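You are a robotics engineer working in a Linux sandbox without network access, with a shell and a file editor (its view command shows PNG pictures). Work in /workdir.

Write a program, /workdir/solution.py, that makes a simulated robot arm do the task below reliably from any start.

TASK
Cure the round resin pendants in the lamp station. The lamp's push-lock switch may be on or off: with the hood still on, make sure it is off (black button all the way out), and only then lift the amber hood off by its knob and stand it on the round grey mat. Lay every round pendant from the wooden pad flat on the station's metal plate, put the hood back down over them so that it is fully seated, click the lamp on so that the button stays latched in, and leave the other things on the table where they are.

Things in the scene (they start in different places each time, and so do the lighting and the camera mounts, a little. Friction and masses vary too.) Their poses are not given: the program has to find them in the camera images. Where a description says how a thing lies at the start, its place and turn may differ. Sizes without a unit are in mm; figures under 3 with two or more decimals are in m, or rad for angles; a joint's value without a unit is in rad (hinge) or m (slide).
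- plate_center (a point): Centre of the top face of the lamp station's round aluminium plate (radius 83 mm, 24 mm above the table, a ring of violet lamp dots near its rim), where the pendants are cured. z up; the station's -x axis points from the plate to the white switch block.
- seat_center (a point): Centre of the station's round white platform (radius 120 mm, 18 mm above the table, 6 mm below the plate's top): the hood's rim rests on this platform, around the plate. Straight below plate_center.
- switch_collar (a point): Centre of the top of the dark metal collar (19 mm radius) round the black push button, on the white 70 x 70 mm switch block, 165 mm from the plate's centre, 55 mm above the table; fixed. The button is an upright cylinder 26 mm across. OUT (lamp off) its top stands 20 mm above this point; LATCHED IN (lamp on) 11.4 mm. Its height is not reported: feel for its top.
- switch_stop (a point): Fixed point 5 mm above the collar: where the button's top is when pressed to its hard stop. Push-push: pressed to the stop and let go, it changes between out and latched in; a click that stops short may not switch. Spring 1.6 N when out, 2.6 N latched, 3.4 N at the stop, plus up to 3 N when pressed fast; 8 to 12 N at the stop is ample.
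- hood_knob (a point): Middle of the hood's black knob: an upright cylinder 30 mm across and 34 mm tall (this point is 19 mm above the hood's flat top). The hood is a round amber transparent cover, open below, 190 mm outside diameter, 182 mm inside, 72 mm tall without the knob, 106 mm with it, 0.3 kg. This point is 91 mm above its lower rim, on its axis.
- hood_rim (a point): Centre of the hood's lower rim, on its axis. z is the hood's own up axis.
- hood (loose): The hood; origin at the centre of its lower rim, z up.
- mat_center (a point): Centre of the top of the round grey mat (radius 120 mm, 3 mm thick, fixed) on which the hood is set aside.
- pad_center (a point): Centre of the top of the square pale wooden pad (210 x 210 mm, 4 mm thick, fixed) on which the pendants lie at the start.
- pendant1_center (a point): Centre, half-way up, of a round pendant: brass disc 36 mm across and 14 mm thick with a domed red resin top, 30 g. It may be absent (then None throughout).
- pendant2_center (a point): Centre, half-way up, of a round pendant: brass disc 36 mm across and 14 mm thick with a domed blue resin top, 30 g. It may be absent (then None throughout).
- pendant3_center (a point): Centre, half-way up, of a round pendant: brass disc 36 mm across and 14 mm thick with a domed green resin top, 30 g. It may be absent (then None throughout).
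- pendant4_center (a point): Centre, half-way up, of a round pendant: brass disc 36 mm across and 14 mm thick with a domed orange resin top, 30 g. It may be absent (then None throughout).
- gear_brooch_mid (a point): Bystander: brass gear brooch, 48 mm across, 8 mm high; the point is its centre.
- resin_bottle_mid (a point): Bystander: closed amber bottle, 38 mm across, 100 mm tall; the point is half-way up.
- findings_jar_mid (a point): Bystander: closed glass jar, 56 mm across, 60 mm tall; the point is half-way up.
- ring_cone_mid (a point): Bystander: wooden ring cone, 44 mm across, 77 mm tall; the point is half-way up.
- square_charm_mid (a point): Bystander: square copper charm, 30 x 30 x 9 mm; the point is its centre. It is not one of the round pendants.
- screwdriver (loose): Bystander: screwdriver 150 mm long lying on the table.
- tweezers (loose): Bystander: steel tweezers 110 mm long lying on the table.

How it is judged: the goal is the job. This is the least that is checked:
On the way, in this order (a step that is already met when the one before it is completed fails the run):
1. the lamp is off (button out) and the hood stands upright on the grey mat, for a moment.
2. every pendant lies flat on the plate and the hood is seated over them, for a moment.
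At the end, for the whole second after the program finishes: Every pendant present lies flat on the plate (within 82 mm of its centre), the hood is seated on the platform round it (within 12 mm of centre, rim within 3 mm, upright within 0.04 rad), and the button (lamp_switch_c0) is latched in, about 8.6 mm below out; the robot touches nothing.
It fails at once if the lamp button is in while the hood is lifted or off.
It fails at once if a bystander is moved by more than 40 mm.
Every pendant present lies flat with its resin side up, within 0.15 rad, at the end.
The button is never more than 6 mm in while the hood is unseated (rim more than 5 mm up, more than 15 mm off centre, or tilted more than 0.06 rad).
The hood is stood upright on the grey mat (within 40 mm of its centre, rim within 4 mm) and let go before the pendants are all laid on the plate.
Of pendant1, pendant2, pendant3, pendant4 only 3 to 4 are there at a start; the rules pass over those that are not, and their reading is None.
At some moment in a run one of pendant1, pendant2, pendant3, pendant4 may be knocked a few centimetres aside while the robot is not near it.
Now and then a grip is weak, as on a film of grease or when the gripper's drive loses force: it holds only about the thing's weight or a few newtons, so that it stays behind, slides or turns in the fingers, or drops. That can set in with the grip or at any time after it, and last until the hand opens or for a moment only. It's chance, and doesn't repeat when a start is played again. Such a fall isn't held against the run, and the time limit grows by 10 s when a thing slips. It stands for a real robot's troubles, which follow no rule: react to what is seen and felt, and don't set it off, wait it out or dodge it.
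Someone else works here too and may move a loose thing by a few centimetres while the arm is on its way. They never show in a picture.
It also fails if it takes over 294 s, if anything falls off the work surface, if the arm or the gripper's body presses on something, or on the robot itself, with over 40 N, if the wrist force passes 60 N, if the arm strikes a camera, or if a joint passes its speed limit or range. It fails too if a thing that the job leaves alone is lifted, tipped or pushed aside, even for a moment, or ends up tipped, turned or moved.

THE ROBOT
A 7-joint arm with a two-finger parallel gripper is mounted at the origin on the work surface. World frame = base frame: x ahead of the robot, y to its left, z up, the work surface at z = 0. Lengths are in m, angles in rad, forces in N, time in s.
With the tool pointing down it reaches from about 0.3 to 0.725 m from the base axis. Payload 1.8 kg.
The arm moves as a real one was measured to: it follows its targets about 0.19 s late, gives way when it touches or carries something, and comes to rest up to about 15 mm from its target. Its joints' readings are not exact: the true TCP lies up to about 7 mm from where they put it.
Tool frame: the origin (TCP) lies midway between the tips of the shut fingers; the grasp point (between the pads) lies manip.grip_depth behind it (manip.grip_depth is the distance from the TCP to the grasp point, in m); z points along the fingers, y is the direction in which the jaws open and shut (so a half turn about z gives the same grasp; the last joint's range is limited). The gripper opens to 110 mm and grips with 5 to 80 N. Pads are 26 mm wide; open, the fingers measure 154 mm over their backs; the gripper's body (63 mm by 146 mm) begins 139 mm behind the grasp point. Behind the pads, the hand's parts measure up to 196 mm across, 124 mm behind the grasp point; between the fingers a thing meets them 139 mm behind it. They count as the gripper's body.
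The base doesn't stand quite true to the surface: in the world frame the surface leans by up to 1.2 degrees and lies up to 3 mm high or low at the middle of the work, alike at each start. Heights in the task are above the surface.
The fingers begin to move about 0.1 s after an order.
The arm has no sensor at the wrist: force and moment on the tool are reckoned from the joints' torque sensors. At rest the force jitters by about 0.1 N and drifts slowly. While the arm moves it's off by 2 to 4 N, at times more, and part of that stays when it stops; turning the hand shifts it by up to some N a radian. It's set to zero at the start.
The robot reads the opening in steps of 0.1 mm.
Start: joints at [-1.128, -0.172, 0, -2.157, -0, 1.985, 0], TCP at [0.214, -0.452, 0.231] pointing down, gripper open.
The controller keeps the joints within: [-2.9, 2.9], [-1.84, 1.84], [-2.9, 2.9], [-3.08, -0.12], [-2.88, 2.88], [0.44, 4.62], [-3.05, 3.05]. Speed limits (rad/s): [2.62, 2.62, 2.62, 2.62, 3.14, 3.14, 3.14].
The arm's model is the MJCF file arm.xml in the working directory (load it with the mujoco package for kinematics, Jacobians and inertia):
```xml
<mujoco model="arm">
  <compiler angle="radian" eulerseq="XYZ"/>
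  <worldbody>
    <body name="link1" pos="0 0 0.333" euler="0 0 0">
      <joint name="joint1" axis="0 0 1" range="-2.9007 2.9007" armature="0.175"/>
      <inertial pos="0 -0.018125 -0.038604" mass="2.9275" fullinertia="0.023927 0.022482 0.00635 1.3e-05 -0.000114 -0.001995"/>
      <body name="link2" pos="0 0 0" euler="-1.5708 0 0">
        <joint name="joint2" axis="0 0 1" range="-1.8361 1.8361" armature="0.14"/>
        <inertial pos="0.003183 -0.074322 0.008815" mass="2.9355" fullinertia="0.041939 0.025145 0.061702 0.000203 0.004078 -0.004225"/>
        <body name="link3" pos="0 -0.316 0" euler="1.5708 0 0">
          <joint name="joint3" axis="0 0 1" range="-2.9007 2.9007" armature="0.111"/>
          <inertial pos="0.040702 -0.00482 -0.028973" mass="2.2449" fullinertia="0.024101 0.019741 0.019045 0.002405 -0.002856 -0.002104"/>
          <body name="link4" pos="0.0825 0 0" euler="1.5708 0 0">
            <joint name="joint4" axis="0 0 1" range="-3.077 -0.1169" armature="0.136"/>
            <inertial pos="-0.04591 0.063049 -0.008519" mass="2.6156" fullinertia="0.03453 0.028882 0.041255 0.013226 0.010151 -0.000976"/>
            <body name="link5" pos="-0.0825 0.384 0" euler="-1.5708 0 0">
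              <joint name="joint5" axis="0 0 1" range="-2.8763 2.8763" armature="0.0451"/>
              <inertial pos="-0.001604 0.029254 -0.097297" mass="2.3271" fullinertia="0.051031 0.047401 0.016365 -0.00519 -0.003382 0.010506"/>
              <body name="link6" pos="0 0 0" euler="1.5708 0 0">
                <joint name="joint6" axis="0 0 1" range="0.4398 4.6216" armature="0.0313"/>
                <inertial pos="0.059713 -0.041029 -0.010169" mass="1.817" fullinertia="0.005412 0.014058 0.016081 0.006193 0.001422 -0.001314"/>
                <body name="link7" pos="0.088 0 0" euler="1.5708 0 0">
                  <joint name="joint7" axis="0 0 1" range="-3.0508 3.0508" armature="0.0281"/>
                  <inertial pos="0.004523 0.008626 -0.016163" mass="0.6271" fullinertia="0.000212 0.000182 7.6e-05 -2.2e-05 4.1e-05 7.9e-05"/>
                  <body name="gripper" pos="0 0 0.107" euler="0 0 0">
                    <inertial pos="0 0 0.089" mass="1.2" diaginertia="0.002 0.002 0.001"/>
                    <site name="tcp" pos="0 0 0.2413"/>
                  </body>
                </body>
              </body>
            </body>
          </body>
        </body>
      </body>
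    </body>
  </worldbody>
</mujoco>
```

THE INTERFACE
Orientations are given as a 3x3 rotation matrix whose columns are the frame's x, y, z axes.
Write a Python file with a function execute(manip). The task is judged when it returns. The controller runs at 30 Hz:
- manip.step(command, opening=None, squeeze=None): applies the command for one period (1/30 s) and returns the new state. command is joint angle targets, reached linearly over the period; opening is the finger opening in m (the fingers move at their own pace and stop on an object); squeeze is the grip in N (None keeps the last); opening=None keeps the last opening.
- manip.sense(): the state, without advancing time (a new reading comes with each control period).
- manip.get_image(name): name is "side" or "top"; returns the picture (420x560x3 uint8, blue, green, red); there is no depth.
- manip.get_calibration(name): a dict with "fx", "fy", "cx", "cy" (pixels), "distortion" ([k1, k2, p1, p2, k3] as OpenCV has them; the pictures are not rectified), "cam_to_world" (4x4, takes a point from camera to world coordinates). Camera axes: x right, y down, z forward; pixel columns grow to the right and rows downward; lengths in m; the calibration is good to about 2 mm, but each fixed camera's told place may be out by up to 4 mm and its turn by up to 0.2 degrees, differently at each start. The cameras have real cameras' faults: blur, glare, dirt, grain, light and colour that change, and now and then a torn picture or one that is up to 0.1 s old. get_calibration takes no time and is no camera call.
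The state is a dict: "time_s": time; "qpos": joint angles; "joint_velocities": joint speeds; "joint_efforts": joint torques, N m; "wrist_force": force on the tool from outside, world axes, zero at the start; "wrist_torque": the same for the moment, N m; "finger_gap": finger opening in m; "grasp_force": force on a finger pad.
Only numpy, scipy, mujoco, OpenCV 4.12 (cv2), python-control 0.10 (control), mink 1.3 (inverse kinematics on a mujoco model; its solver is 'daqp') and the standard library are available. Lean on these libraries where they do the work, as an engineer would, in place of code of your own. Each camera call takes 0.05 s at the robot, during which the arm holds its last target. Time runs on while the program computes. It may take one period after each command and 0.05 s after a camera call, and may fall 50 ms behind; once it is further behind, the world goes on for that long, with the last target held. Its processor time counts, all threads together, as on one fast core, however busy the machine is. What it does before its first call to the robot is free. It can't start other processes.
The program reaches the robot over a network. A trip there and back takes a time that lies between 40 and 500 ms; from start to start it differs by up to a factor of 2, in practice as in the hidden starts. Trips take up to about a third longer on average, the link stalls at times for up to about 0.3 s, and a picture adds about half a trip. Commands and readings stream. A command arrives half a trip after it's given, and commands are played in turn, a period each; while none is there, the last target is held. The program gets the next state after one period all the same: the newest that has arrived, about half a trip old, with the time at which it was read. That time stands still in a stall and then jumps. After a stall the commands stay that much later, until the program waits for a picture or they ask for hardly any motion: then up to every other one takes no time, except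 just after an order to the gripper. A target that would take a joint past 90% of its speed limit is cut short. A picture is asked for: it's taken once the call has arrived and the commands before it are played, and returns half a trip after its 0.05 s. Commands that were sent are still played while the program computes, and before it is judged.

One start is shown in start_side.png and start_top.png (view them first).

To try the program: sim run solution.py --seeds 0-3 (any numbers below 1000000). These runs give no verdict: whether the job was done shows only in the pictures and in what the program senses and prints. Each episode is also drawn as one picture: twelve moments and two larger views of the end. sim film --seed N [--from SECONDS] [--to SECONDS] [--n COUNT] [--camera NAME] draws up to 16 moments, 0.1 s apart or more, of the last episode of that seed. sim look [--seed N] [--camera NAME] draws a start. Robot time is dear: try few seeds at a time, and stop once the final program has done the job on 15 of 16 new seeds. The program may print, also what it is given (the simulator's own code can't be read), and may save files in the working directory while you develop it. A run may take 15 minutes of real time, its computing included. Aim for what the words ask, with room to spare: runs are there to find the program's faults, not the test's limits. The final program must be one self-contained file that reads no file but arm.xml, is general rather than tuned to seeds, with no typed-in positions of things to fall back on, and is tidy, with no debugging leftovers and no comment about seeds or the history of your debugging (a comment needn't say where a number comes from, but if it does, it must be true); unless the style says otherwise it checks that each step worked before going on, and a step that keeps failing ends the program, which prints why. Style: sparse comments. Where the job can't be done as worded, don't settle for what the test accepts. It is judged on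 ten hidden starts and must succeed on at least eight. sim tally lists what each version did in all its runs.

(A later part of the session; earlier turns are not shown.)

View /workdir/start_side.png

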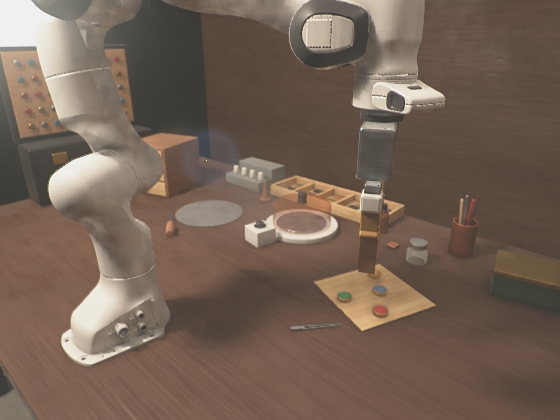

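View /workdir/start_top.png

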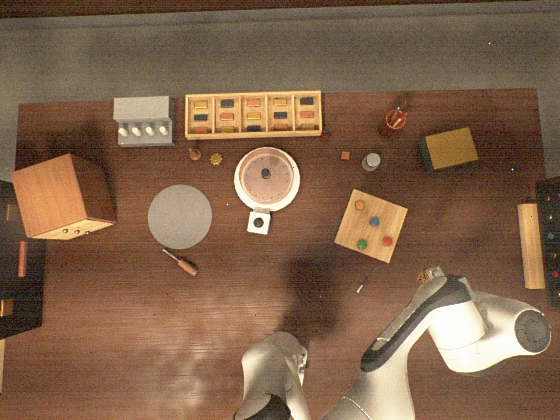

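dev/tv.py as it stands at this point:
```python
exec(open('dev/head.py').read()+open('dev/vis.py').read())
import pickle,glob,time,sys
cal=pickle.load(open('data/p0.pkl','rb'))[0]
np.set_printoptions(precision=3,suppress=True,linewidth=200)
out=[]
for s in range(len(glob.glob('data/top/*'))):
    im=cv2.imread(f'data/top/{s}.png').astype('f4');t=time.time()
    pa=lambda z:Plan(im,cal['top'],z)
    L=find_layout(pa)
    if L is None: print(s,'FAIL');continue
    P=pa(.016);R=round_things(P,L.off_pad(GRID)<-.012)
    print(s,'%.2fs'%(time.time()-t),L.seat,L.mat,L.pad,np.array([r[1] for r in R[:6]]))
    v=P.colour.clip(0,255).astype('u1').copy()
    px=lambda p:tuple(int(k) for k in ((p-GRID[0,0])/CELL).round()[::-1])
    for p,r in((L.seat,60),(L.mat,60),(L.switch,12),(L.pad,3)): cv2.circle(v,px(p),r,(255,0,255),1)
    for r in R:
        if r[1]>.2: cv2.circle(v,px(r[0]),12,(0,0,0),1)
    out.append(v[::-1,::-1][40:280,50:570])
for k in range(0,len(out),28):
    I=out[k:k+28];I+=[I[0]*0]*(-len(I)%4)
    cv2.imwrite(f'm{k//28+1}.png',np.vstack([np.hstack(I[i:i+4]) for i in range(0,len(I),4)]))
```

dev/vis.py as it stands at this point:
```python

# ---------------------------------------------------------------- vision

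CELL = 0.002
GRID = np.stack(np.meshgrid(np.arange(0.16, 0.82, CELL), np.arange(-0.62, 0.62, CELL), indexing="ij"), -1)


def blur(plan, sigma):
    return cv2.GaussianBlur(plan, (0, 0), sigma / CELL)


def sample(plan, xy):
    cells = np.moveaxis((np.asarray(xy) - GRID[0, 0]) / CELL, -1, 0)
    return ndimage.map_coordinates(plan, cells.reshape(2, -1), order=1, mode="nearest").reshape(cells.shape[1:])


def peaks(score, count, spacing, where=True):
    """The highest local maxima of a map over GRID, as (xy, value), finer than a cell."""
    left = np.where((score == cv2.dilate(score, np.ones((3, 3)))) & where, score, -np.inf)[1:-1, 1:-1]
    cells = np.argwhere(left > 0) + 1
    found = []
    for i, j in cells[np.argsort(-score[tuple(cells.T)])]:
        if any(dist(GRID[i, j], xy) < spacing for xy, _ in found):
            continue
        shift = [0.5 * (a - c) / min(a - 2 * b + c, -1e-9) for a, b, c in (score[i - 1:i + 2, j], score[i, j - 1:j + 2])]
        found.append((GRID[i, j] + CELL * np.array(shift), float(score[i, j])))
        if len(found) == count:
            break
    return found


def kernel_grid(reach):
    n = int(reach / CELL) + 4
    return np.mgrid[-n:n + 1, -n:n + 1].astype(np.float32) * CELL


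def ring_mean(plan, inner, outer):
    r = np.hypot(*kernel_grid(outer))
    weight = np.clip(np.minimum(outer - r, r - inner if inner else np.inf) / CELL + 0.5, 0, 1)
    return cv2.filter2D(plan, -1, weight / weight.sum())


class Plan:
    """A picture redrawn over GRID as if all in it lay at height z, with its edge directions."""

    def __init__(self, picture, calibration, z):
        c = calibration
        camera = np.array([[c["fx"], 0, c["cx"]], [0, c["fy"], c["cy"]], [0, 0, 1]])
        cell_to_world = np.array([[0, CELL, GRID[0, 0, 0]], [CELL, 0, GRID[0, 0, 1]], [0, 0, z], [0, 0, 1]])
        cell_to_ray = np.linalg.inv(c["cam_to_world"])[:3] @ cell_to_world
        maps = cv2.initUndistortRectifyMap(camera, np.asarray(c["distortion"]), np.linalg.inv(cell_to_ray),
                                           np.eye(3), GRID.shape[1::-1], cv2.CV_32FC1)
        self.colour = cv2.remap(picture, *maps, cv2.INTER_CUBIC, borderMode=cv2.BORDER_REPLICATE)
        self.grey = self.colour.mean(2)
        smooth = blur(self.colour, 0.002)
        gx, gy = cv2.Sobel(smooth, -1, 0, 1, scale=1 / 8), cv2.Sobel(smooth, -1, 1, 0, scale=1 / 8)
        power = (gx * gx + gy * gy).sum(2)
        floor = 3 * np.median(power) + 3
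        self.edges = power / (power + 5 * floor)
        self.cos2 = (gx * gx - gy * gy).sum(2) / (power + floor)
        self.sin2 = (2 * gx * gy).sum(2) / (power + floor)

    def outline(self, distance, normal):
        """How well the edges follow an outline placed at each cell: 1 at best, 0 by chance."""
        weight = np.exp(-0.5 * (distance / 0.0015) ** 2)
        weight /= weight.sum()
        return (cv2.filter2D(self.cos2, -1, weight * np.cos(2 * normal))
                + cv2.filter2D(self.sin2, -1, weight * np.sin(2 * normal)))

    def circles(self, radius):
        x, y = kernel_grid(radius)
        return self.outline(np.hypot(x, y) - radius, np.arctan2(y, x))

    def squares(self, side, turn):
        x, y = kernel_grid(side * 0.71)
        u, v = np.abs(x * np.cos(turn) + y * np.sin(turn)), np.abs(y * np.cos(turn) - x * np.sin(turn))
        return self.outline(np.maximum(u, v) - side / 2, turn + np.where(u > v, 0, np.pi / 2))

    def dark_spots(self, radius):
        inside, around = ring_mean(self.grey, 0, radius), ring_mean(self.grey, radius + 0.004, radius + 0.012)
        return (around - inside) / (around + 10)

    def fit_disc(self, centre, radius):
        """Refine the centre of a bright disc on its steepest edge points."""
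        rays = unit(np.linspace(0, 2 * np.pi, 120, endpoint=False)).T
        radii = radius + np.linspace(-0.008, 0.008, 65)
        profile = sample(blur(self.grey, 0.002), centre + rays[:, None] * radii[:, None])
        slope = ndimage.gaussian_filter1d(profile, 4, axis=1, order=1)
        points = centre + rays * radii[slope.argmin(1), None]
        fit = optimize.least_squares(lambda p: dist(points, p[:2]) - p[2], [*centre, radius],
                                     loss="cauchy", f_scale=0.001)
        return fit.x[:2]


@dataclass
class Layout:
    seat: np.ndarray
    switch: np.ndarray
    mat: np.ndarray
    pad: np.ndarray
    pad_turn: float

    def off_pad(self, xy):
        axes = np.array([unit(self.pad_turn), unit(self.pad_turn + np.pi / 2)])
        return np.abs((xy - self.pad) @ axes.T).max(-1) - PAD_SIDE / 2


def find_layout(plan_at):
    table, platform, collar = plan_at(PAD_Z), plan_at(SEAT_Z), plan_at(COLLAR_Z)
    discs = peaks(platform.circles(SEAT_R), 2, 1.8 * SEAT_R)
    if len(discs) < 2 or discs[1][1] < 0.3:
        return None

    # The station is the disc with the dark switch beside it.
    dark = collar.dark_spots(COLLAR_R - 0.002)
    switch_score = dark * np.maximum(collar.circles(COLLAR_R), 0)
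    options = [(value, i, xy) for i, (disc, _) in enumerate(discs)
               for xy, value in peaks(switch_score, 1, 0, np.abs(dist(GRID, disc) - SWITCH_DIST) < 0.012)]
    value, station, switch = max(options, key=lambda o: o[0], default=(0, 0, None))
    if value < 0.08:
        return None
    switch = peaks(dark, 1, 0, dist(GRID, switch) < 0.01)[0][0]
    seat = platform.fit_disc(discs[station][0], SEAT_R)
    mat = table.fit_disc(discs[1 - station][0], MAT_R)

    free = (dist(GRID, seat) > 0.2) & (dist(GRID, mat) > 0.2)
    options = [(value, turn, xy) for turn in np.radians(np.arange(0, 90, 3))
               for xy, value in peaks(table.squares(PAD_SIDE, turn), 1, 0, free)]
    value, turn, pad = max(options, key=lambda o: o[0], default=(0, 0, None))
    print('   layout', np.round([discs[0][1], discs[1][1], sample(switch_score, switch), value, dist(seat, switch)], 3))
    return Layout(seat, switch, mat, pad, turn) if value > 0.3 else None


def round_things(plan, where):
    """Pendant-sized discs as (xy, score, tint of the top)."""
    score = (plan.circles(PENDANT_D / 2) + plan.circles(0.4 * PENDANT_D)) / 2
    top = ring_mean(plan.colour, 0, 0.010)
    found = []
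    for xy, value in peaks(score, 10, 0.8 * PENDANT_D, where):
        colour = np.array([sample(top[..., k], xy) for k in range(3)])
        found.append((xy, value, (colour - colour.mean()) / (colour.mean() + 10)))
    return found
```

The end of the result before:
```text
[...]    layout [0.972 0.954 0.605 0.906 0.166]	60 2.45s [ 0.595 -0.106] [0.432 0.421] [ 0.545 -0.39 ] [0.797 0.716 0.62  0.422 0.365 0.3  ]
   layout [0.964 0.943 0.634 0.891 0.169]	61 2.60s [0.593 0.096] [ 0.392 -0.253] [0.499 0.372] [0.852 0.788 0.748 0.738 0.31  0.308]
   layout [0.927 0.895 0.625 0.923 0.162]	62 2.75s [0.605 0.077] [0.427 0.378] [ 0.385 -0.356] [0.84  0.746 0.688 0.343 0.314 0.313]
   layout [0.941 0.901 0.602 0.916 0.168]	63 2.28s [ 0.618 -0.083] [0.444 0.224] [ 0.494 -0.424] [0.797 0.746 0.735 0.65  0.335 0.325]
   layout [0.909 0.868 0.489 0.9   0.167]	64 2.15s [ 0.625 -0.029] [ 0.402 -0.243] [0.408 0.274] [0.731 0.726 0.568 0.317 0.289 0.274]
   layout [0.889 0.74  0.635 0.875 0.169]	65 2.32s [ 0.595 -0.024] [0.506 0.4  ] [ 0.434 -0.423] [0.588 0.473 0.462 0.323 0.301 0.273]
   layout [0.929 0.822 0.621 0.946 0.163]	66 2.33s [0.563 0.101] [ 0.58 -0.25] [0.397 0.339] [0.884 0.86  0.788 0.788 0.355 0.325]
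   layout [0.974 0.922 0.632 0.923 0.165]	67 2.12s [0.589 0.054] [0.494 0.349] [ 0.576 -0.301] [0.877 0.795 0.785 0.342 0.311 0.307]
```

```bash
cd /workdir; python3 - <<'E'
s=open('dev/vis.py').read()
s=s[:s.index('def round_things')]+'''def tint(colour):
    log = np.log(np.maximum(colour, 0) + 20)
    return log - log.mean(-1, keepdims=True)


@dataclass
class Disc:
    xy: np.ndarray
    score: float
    tint: np.ndarray


def coloured_discs(plan, where):
    """Pendant-sized round things whose colour stands out from the ground, best first."""
    roundness = (plan.circles(PENDANT_D / 2) + plan.circles(0.4 * PENDANT_D)) / 2
    offsets = np.moveaxis(kernel_grid(0.03), 0, -1).reshape(-1, 2)
    r = dist(offsets, 0)
    found = []
    for xy, value in peaks(roundness, 40, 0.01, where & (roundness > 0.2)):
        patch = np.stack([sample(plan.colour[..., k], xy + offsets) for k in range(3)], -1)
        top, ground = (tint(np.median(patch[m], 0)) for m in (r < 0.012, (r > 0.022) & (r < 0.03)))
        found.append(Disc(xy, value * np.tanh(dist(top, ground) / 0.12), top))
    best = []
    for disc in sorted(found, key=lambda d: -d.score):
        if all(dist(disc.xy, other.xy) > 0.85 * PENDANT_D for other in best):
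            best.append(disc)
    return best
'''
s=s.replace("    print('   layout', np.round([discs[0][1], discs[1][1], sample(switch_score, switch), value, dist(seat, switch)], 3))\n","")
open('dev/vis.py','w').write(s)
t=open('dev/tv.py').read()
t=t.replace("round_things","coloured_discs").replace("L.seat,L.mat,L.pad,np.array([r[1] for r in R[:6]])","np.array([r.score for r in R[:6]]).round(2),[(int(np.degrees(np.arctan2((r.tint[1]-r.tint[0])*.866,r.tint[2]*1.5))),round(float(np.linalg.norm(r.tint)),2)) for r in R[:4]]").replace("r[1]>.2","r.score>.2").replace("px(r[0])","px(r.xy)")
open('dev/tv.py','w').write(t)
E
python3 dev/tv.py
```

View /workdir/m1.png

```text
0 2.37s [0.85 0.78 0.68 0.21 0.2  0.17] [(-154, 0.41), (3, 0.58), (42, 0.45), (37, 0.25)]
1 1.87s [0.81 0.73 0.71 0.58 0.29 0.17] [(-154, 0.3), (126, 0.24), (0, 0.44), (50, 0.33)]
2 1.91s [0.78 0.68 0.65 0.49 0.18 0.17] [(-156, 0.39), (128, 0.32), (3, 0.7), (37, 0.52)]
3 1.92s [0.79 0.69 0.61 0.26 0.26 0.24] [(-119, 0.22), (1, 0.63), (77, 0.24), (41, 0.21)]
4 1.88s [0.87 0.74 0.67 0.27 0.24 0.24] [(-153, 0.36), (116, 0.29), (43, 0.49), (43, 0.27)]
5 1.78s [0.7  0.68 0.52 0.51 0.31 0.27] [(-157, 0.27), (2, 0.35), (50, 0.26), (123, 0.15)]
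6 1.79s [0.75 0.66 0.66 0.27 0.22 0.18] [(-153, 0.42), (4, 0.57), (131, 0.31), (48, 0.15)]
7 1.73s [0.82 0.71 0.71 0.61 0.24 0.21] [(-153, 0.4), (5, 0.61), (126, 0.32), (40, 0.49)]
8 1.77s [0.84 0.76 0.71 0.66 0.2  0.19] [(-150, 0.39), (126, 0.29), (2, 0.64), (34, 0.54)]
9 1.95s [0.55 0.53 0.43 0.29 0.29 0.21] [(-169, 0.25), (9, 0.36), (128, 0.21), (58, 0.06)]
10 2.01s [0.82 0.79 0.76 0.45 0.25 0.24] [(-154, 0.42), (129, 0.3), (2, 0.6), (44, 0.4)]
11 1.88s [0.89 0.74 0.45 0.2  0.19 0.18] [(-153, 0.25), (1, 0.32), (46, 0.23), (52, 0.09)]
12 2.36s [0.82 0.75 0.61 0.27 0.22 0.16] [(-153, 0.27), (123, 0.17), (3, 0.5), (47, 0.42)]
13 2.62s [0.76 0.68 0.6  0.27 0.19 0.19] [(-155, 0.4), (132, 0.3), (2, 0.58), (35, 0.3)]
14 2.59s [0.7  0.69 0.63 0.15 0.15 0.07] [(4, 0.58), (125, 0.29), (43, 0.46), (42, 0.23)]
15 1.96s [0.82 0.66 0.58 0.52 0.24 0.22] [(-153, 0.27), (119, 0.28), (8, 0.56), (43, 0.45)]
16 2.56s [0.6  0.55 0.27 0.27 0.26] [(112, 0.23), (11, 0.48), (51, 0.2), (49, 0.35)]
17 2.05s [0.79 0.65 0.39 0.18 0.13 0.11] [(-151, 0.4), (2, 0.6), (42, 0.39), (41, 0.24)]
18 2.58s [0.7  0.7  0.69 0.39 0.31 0.27] [(141, 0.22), (-174, 0.25), (3, 0.35), (59, 0.2)]
19 2.36s [0.73 0.72 0.69 0.49 0.31 0.23] [(120, 0.25), (-147, 0.31), (6, 0.53), (37, 0.49)]
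20 2.40s [0.83 0.79 0.72 0.68 0.23 0.2 ] [(-152, 0.49), (148, 0.35), (0, 0.57), (36, 0.46)]
21 2.48s [0.76 0.65 0.62 0.52 0.33 0.31] [(-156, 0.32), (5, 0.51), (123, 0.28), (48, 0.4)]
22 2.55s [0.72 0.66 0.38 0.23 0.19 0.17] [(123, 0.29), (1, 0.64), (37, 0.49), (43, 0.22)]
23 2.54s [0.85 0.81 0.68 0.22 0.17 0.16] [(-156, 0.38), (123, 0.35), (37, 0.55), (42, 0.3)]
24 2.34s [0.88 0.82 0.71 0.27 0.24 0.21] [(-156, 0.35), (6, 0.71), (37, 0.58), (39, 0.36)]
25 2.34s [0.8  0.75 0.64 0.57 0.18 0.18] [(-151, 0.37), (130, 0.3), (3, 0.63), (38, 0.47)]
26 2.48s [0.83 0.75 0.68 0.26 0.16 0.14] [(-153, 0.49), (145, 0.31), (36, 0.42), (38, 0.2)]
27 2.43s [0.83 0.63 0.63 0.19 0.18 0.12] [(-156, 0.38), (6, 0.62), (120, 0.3), (37, 0.32)]
28 2.42s [0.83 0.81 0.75 0.74 0.23 0.21] [(-153, 0.37), (127, 0.33), (6, 0.62), (35, 0.53)]
29 2.43s [0.84 0.83 0.77 0.19 0.18 0.1 ] [(-162, 0.33), (112, 0.35), (10, 0.72), (38, 0.38)]
30 2.50s [0.77 0.75 0.66 0.36 0.22 0.17] [(-150, 0.35), (131, 0.3), (3, 0.55), (41, 0.39)]
31 2.42s [0.72 0.66 0.54 0.5  0.24 0.18] [(-157, 0.38), (130, 0.27), (40, 0.47), (1, 0.52)]
32 2.44s [0.87 0.82 0.77 0.28 0.26 0.1 ] [(-154, 0.34), (2, 0.52), (34, 0.47), (36, 0.27)]
33 2.47s [0.85 0.77 0.61 0.23 0.22 0.12] [(-153, 0.41), (127, 0.33), (41, 0.51), (44, 0.26)]
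34 2.35s [0.81 0.8  0.76 0.24 0.2  0.17] [(-158, 0.27), (11, 0.75), (103, 0.34), (44, 0.35)]
35 2.38s [0.84 0.8  0.7  0.66 0.21 0.19] [(-152, 0.41), (136, 0.32), (43, 0.43), (1, 0.57)]
36 2.48s [0.84 0.79 0.71 0.63 0.3  0.21] [(-152, 0.38), (130, 0.31), (2, 0.6), (37, 0.47)]
37 2.23s [0.73 0.63 0.43 0.34 0.31 0.29] [(-1, 0.36), (-147, 0.16), (55, 0.25), (107, 0.13)]
38 2.35s [0.72 0.7  0.67 0.23 0.23 0.22] [(6, 0.66), (-150, 0.32), (122, 0.3), (41, 0.29)]
39 2.70s [0.84 0.74 0.71 0.7  0.17 0.16] [(-154, 0.44), (137, 0.34), (3, 0.49), (40, 0.46)]
40 2.37s [0.82 0.81 0.74 0.67 0.31 0.3 ] [(6, 0.61), (-154, 0.37), (129, 0.3), (43, 0.45)]
41 2.30s [0.85 0.82 0.75 0.74 0.19 0.17] [(-150, 0.35), (131, 0.27), (34, 0.49), (1, 0.57)]
42 2.40s [0.69 0.63 0.62 0.54 0.31 0.27] [(-149, 0.35), (123, 0.25), (2, 0.63), (37, 0.46)]
43 2.50s [0.86 0.77 0.71 0.26 0.25 0.18] [(-156, 0.41), (6, 0.63), (40, 0.51), (44, 0.27)]
44 2.38s [0.84 0.8  0.77 0.69 0.21 0.14] [(-161, 0.42), (6, 0.55), (132, 0.36), (41, 0.52)]
45 2.37s [0.83 0.77 0.7  0.54 0.23 0.22] [(-153, 0.39), (6, 0.64), (120, 0.33), (46, 0.48)]
46 2.25s [0.83 0.81 0.58 0.22 0.22 0.13] [(-153, 0.42), (133, 0.34), (39, 0.5), (43, 0.27)]
47 2.39s [0.69 0.66 0.51 0.25 0.19 0.06] [(5, 0.62), (98, 0.26), (37, 0.5), (41, 0.3)]
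48 2.17s [0.77 0.64 0.56 0.45 0.32 0.18] [(-153, 0.24), (8, 0.6), (103, 0.28), (46, 0.45)]
49 2.32s [0.8  0.67 0.66 0.28 0.24 0.23] [(136, 0.34), (3, 0.57), (42, 0.46), (43, 0.21)]
50 2.23s [0.86 0.85 0.75 0.23 0.21 0.18] [(-155, 0.46), (134, 0.33), (36, 0.55), (38, 0.3)]
51 2.23s [0.75 0.67 0.63 0.26 0.23 0.2 ] [(39, 0.61), (110, 0.34), (8, 0.7), (43, 0.36)]
52 1.97s [0.81 0.69 0.64 0.63 0.26 0.23] [(-153, 0.32), (116, 0.3), (7, 0.64), (41, 0.51)]
53 2.05s [0.68 0.67 0.63 0.2  0.17 0.15] [(41, 0.5), (128, 0.33), (3, 0.62), (40, 0.25)]
54 2.16s [0.68 0.63 0.4  0.33 0.32 0.11] [(-172, 0.25), (140, 0.2), (58, 0.25), (59, 0.03)]
55 2.25s [0.8  0.76 0.76 0.71 0.24 0.23] [(-154, 0.39), (122, 0.27), (3, 0.63), (35, 0.5)]
56 2.38s [0.58 0.53 0.51 0.33 0.31 0.29] [(138, 0.18), (-173, 0.18), (59, 0.2), (59, 0.01)]
57 2.42s [0.85 0.78 0.74 0.68 0.2  0.18] [(-162, 0.39), (124, 0.34), (44, 0.48), (11, 0.56)]
58 2.39s [0.88 0.82 0.79 0.72 0.34 0.09] [(-154, 0.38), (127, 0.33), (5, 0.61), (41, 0.52)]
59 2.44s [0.86 0.73 0.71 0.62 0.26 0.22] [(-152, 0.37), (133, 0.29), (1, 0.56), (38, 0.42)]
60 2.49s [0.8  0.71 0.55 0.38 0.21 0.16] [(-152, 0.35), (122, 0.29), (37, 0.5), (38, 0.33)]
61 2.05s [0.85 0.79 0.74 0.69 0.24 0.06] [(-151, 0.48), (0, 0.57), (143, 0.32), (35, 0.45)]
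62 2.40s [0.84 0.75 0.63 0.27 0.21 0.18] [(-154, 0.4), (130, 0.3), (41, 0.45), (33, 0.26)]
63 2.39s [0.8  0.75 0.71 0.65 0.24 0.19] [(-155, 0.4), (130, 0.33), (36, 0.55), (4, 0.64)]
64 1.94s [0.72 0.71 0.52 0.3  0.24 0.14] [(2, 0.42), (132, 0.26), (52, 0.3), (57, 0.05)]
65 2.14s [0.59 0.47 0.45 0.26 0.12 0.11] [(-149, 0.35), (5, 0.52), (100, 0.25), (36, 0.15)]
66 2.37s [0.88 0.86 0.79 0.76 0.27 0.25] [(-153, 0.43), (133, 0.34), (2, 0.65), (37, 0.53)]
67 2.49s [0.88 0.78 0.76 0.17 0.16 0.16] [(127, 0.32), (5, 0.61), (36, 0.54), (36, 0.32)]
68 2.43s [0.84 0.77 0.73 0.71 0.2  0.13] [(-151, 0.29), (122, 0.31), (36, 0.55), (5, 0.65)]
69 2.09s [0.63 0.46 0.41 0.39 0.17 0.15] [(-150, 0.43), (134, 0.31), (-1, 0.58), (34, 0.48)]
70 2.37s [0.86 0.77 0.65 0.5  0.26 0.23] [(-149, 0.35), (123, 0.26), (3, 0.62), (36, 0.49)]
71 2.31s [0.79 0.69 0.68 0.25 0.24 0.18] [(-147, 0.16), (109, 0.26), (10, 0.55), (38, 0.29)]
72 2.40s [0.74 0.58 0.57 0.56 0.25 0.2 ] [(-149, 0.45), (155, 0.29), (32, 0.28), (-8, 0.4)]
73 2.35s [0.81 0.72 0.63 0.55 0.21 0.18] [(-152, 0.42), (36, 0.5), (124, 0.28), (2, 0.65)]
74 2.31s [0.71 0.58 0.57 0.56 0.17 0.15] [(-153, 0.38), (126, 0.3), (40, 0.5), (2, 0.64)]
75 2.70s [0.81 0.77 0.76 0.23 0.2  0.17] [(-156, 0.4), (126, 0.32), (5, 0.59), (41, 0.29)]
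76 2.36s [0.7  0.54 0.5  0.26 0.19 0.18] [(-151, 0.34), (140, 0.2), (0, 0.43), (23, 0.18)]
77 2.24s [0.9  0.8  0.72 0.29 0.25 0.23] [(-155, 0.41), (133, 0.36), (38, 0.5), (47, 0.2)]
78 2.32s [0.82 0.79 0.67 0.25 0.21 0.21] [(-158, 0.37), (134, 0.33), (47, 0.4), (49, 0.16)]
79 2.38s [0.79 0.74 0.72 0.26 0.2  0.07] [(-154, 0.43), (3, 0.65), (134, 0.35), (38, 0.28)]
```

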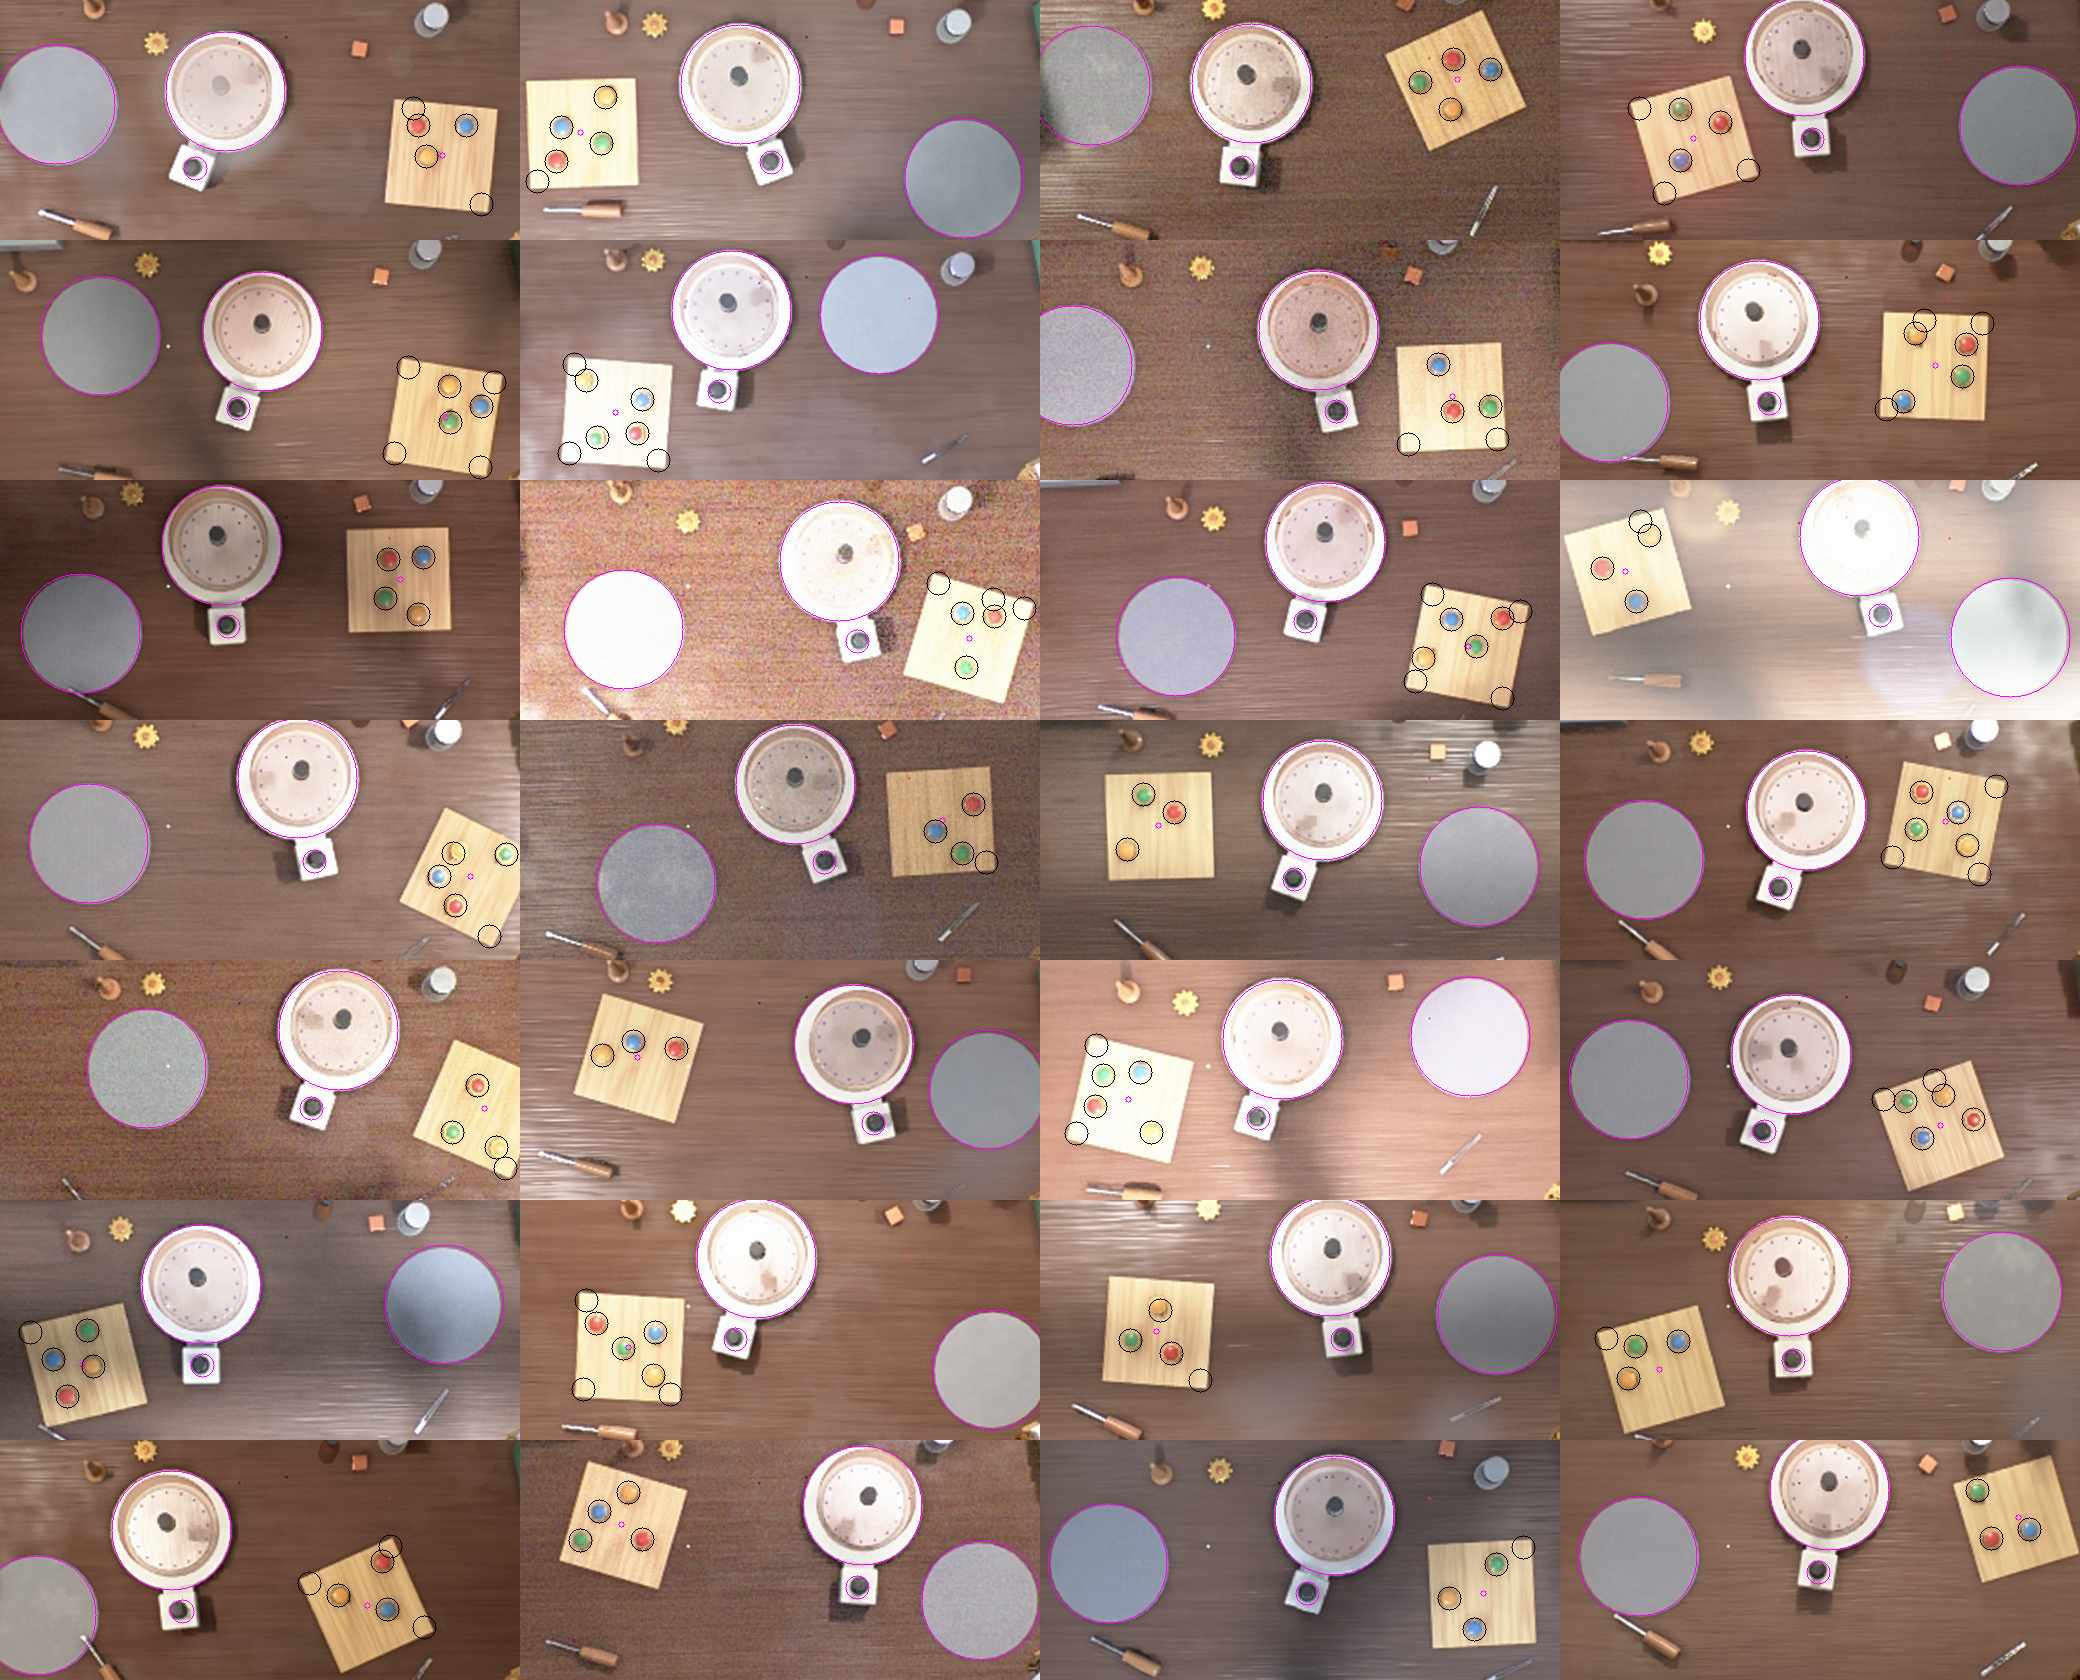

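```bash
cd /workdir; python3 - <<'E'
s=open('dev/vis.py').read()
a=s.index("    offsets = np.moveaxis(kernel_grid(0.03)");b=s.index("    best = []")
s=s[:a]+'''    tints = tint(ring_mean(plan.colour, 0, 0.005))
    around = unit(np.linspace(0, 2 * np.pi, 16, endpoint=False)).T
    found = []
    for xy, value in peaks(roundness, 60, 0.01, where & (roundness > 0.2)):
        top, ground = (np.stack([sample(tints[..., k], xy + r * around) for k in range(3)], -1)
                       for r in (0.008, 0.029))
        top = np.median(top, 0)
        found.append(Disc(xy, value * np.tanh(np.percentile(dist(top, ground), 15) / 0.08), top))
'''+s[b:]
s=s.replace("stands out from the ground,","stands out from the ground all round,")
open('dev/vis.py','w').write(s)
t=open('dev/tv.py').read()
t=t.replace("    L=find_layout(pa)\n","    L=find_layout(pa) if s not in C else Layout(*C[s]); C[s]=(L.seat,L.switch,L.mat,L.pad,L.pad_turn)\n").replace("out=[]","out=[];import os;C=pickle.load(open('data/lay.pkl','rb')) if os.path.exists('data/lay.pkl') else {}")+"pickle.dump(C,open('data/lay.pkl','wb'))\n"
open('dev/tv.py','w').write(t)
E
python3 dev/tv.py | cut -d']' -f1 | paste - - -
```

```text
0 2.45s [0.85 0.78 0.72 0.12 0.07 0.05	1 2.53s [0.81 0.75 0.71 0.65 0.16 0.09	2 2.52s [0.78 0.68 0.65 0.52 0.1  0.08
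3 2.42s [0.79 0.69 0.63 0.09 0.07 0.06	4 2.57s [0.87 0.74 0.71 0.13 0.11 0.09	5 2.47s [0.7  0.69 0.57 0.55 0.18 0.03
6 2.42s [0.75 0.66 0.66 0.08 0.06 0.05	7 2.22s [0.82 0.71 0.71 0.63 0.15 0.12	8 2.25s [0.84 0.76 0.71 0.68 0.06 0.05
9 2.37s [0.55 0.54 0.45 0.08 0.08 0.04	10 2.48s [0.82 0.79 0.76 0.48 0.11 0.11	11 2.71s [0.89 0.77 0.53 0.11 0.1  0.07
12 2.57s [0.82 0.76 0.62 0.35 0.12 0.12	13 2.31s [0.76 0.68 0.61 0.1  0.06 0.05	14 2.32s [0.7  0.69 0.65 0.07 0.06 0.04
15 2.58s [0.82 0.66 0.58 0.56 0.15 0.12	16 2.76s [0.62 0.55 0.31 0.2  0.11	17 2.68s [0.79 0.65 0.43 0.07 0.07 0.06
18 2.67s [0.72 0.7  0.69 0.44 0.08 0.03	19 2.67s [0.73 0.72 0.7  0.51 0.1  0.1 	20 2.47s [0.83 0.79 0.72 0.7  0.07 0.06
21 2.39s [0.76 0.65 0.63 0.56 0.17 0.15	22 2.29s [0.72 0.67 0.39 0.16 0.11 0.11	23 2.30s [0.85 0.81 0.71 0.08 0.08 0.05
24 2.20s [0.88 0.82 0.76 0.17 0.07 0.05	25 2.41s [0.8  0.75 0.64 0.59 0.07 0.07	26 2.37s [0.83 0.75 0.71 0.07 0.06 0.04
27 2.49s [0.83 0.63 0.63 0.05 0.05 0.04	28 2.45s [0.83 0.81 0.76 0.75 0.07 0.06	29 2.53s [0.84 0.84 0.77 0.05 0.05 0.04
30 2.58s [0.77 0.75 0.67 0.41 0.13 0.08	31 2.51s [0.72 0.67 0.56 0.51 0.15 0.05	32 2.46s [0.87 0.82 0.8  0.06 0.04 0.02
33 2.51s [0.85 0.77 0.64 0.05 0.04 0.04	34 2.51s [0.81 0.8  0.76 0.09 0.08 0.06	35 2.31s [0.84 0.8  0.75 0.66 0.06 0.05
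36 2.48s [0.84 0.79 0.71 0.67 0.18 0.05	37 2.39s [0.73 0.64 0.44 0.42 0.06 0.06	38 2.49s [0.72 0.7  0.67 0.1  0.09 0.07
39 2.53s [0.84 0.75 0.73 0.72 0.05 0.04	40 2.40s [0.82 0.81 0.74 0.71 0.18 0.11	41 2.39s [0.85 0.83 0.79 0.74 0.06 0.04
42 2.28s [0.69 0.63 0.63 0.6  0.14 0.08	43 2.41s [0.86 0.77 0.74 0.12 0.07 0.06	44 2.36s [0.84 0.8  0.77 0.71 0.1  0.1 
45 2.39s [0.83 0.77 0.7  0.56 0.06 0.05	46 2.44s [0.83 0.81 0.6  0.11 0.09 0.08	47 2.45s [0.7  0.66 0.53 0.05 0.05 0.04
48 2.52s [0.77 0.64 0.57 0.47 0.29 0.15	49 2.49s [0.8  0.7  0.67 0.08 0.07 0.05	50 2.28s [0.86 0.86 0.76 0.09 0.06 0.04
51 2.32s [0.78 0.67 0.63 0.1  0.1  0.08	52 2.15s [0.81 0.7  0.66 0.64 0.11 0.1 	53 2.19s [0.72 0.67 0.63 0.13 0.05 0.03
54 2.32s [0.68 0.65 0.39 0.11 0.09 0.04	55 2.34s [0.8  0.76 0.76 0.74 0.07 0.04	56 2.41s [0.61 0.55 0.55 0.07 0.06 0.02
57 2.34s [0.85 0.79 0.77 0.68 0.08 0.07	58 2.49s [0.88 0.82 0.79 0.74 0.07 0.07	59 2.37s [0.86 0.73 0.71 0.68 0.07 0.06
60 2.34s [0.8  0.72 0.6  0.05 0.05 0.05	61 2.38s [0.85 0.79 0.74 0.73 0.04 0.03	62 2.46s [0.84 0.75 0.67 0.06 0.05 0.04
63 2.28s [0.8  0.75 0.73 0.65 0.13 0.08	64 2.41s [0.73 0.73 0.52 0.04 0.03 0.02	65 2.36s [0.59 0.47 0.46 0.12 0.09 0.07
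66 2.32s [0.88 0.86 0.79 0.78 0.14 0.1 	67 2.49s [0.88 0.79 0.78 0.04 0.04 0.03	68 2.69s [0.84 0.77 0.75 0.72 0.06 0.05
69 2.48s [0.63 0.46 0.41 0.4  0.09 0.06	70 2.18s [0.86 0.77 0.65 0.51 0.18 0.15	71 2.00s [0.8  0.7  0.68 0.12 0.12 0.11
72 2.17s [0.74 0.63 0.58 0.56 0.12 0.04	73 2.15s [0.81 0.76 0.64 0.55 0.12 0.07	74 1.96s [0.71 0.62 0.58 0.56 0.1  0.06
75 2.22s [0.81 0.77 0.76 0.08 0.06 0.05	76 2.09s [0.7  0.55 0.52 0.08 0.07 0.06	77 2.16s [0.9  0.8  0.76 0.12 0.1  0.09
78 2.23s [0.82 0.79 0.7  0.12 0.05 0.04	79 2.41s [0.79 0.74 0.73 0.06 0.05 0.05
```

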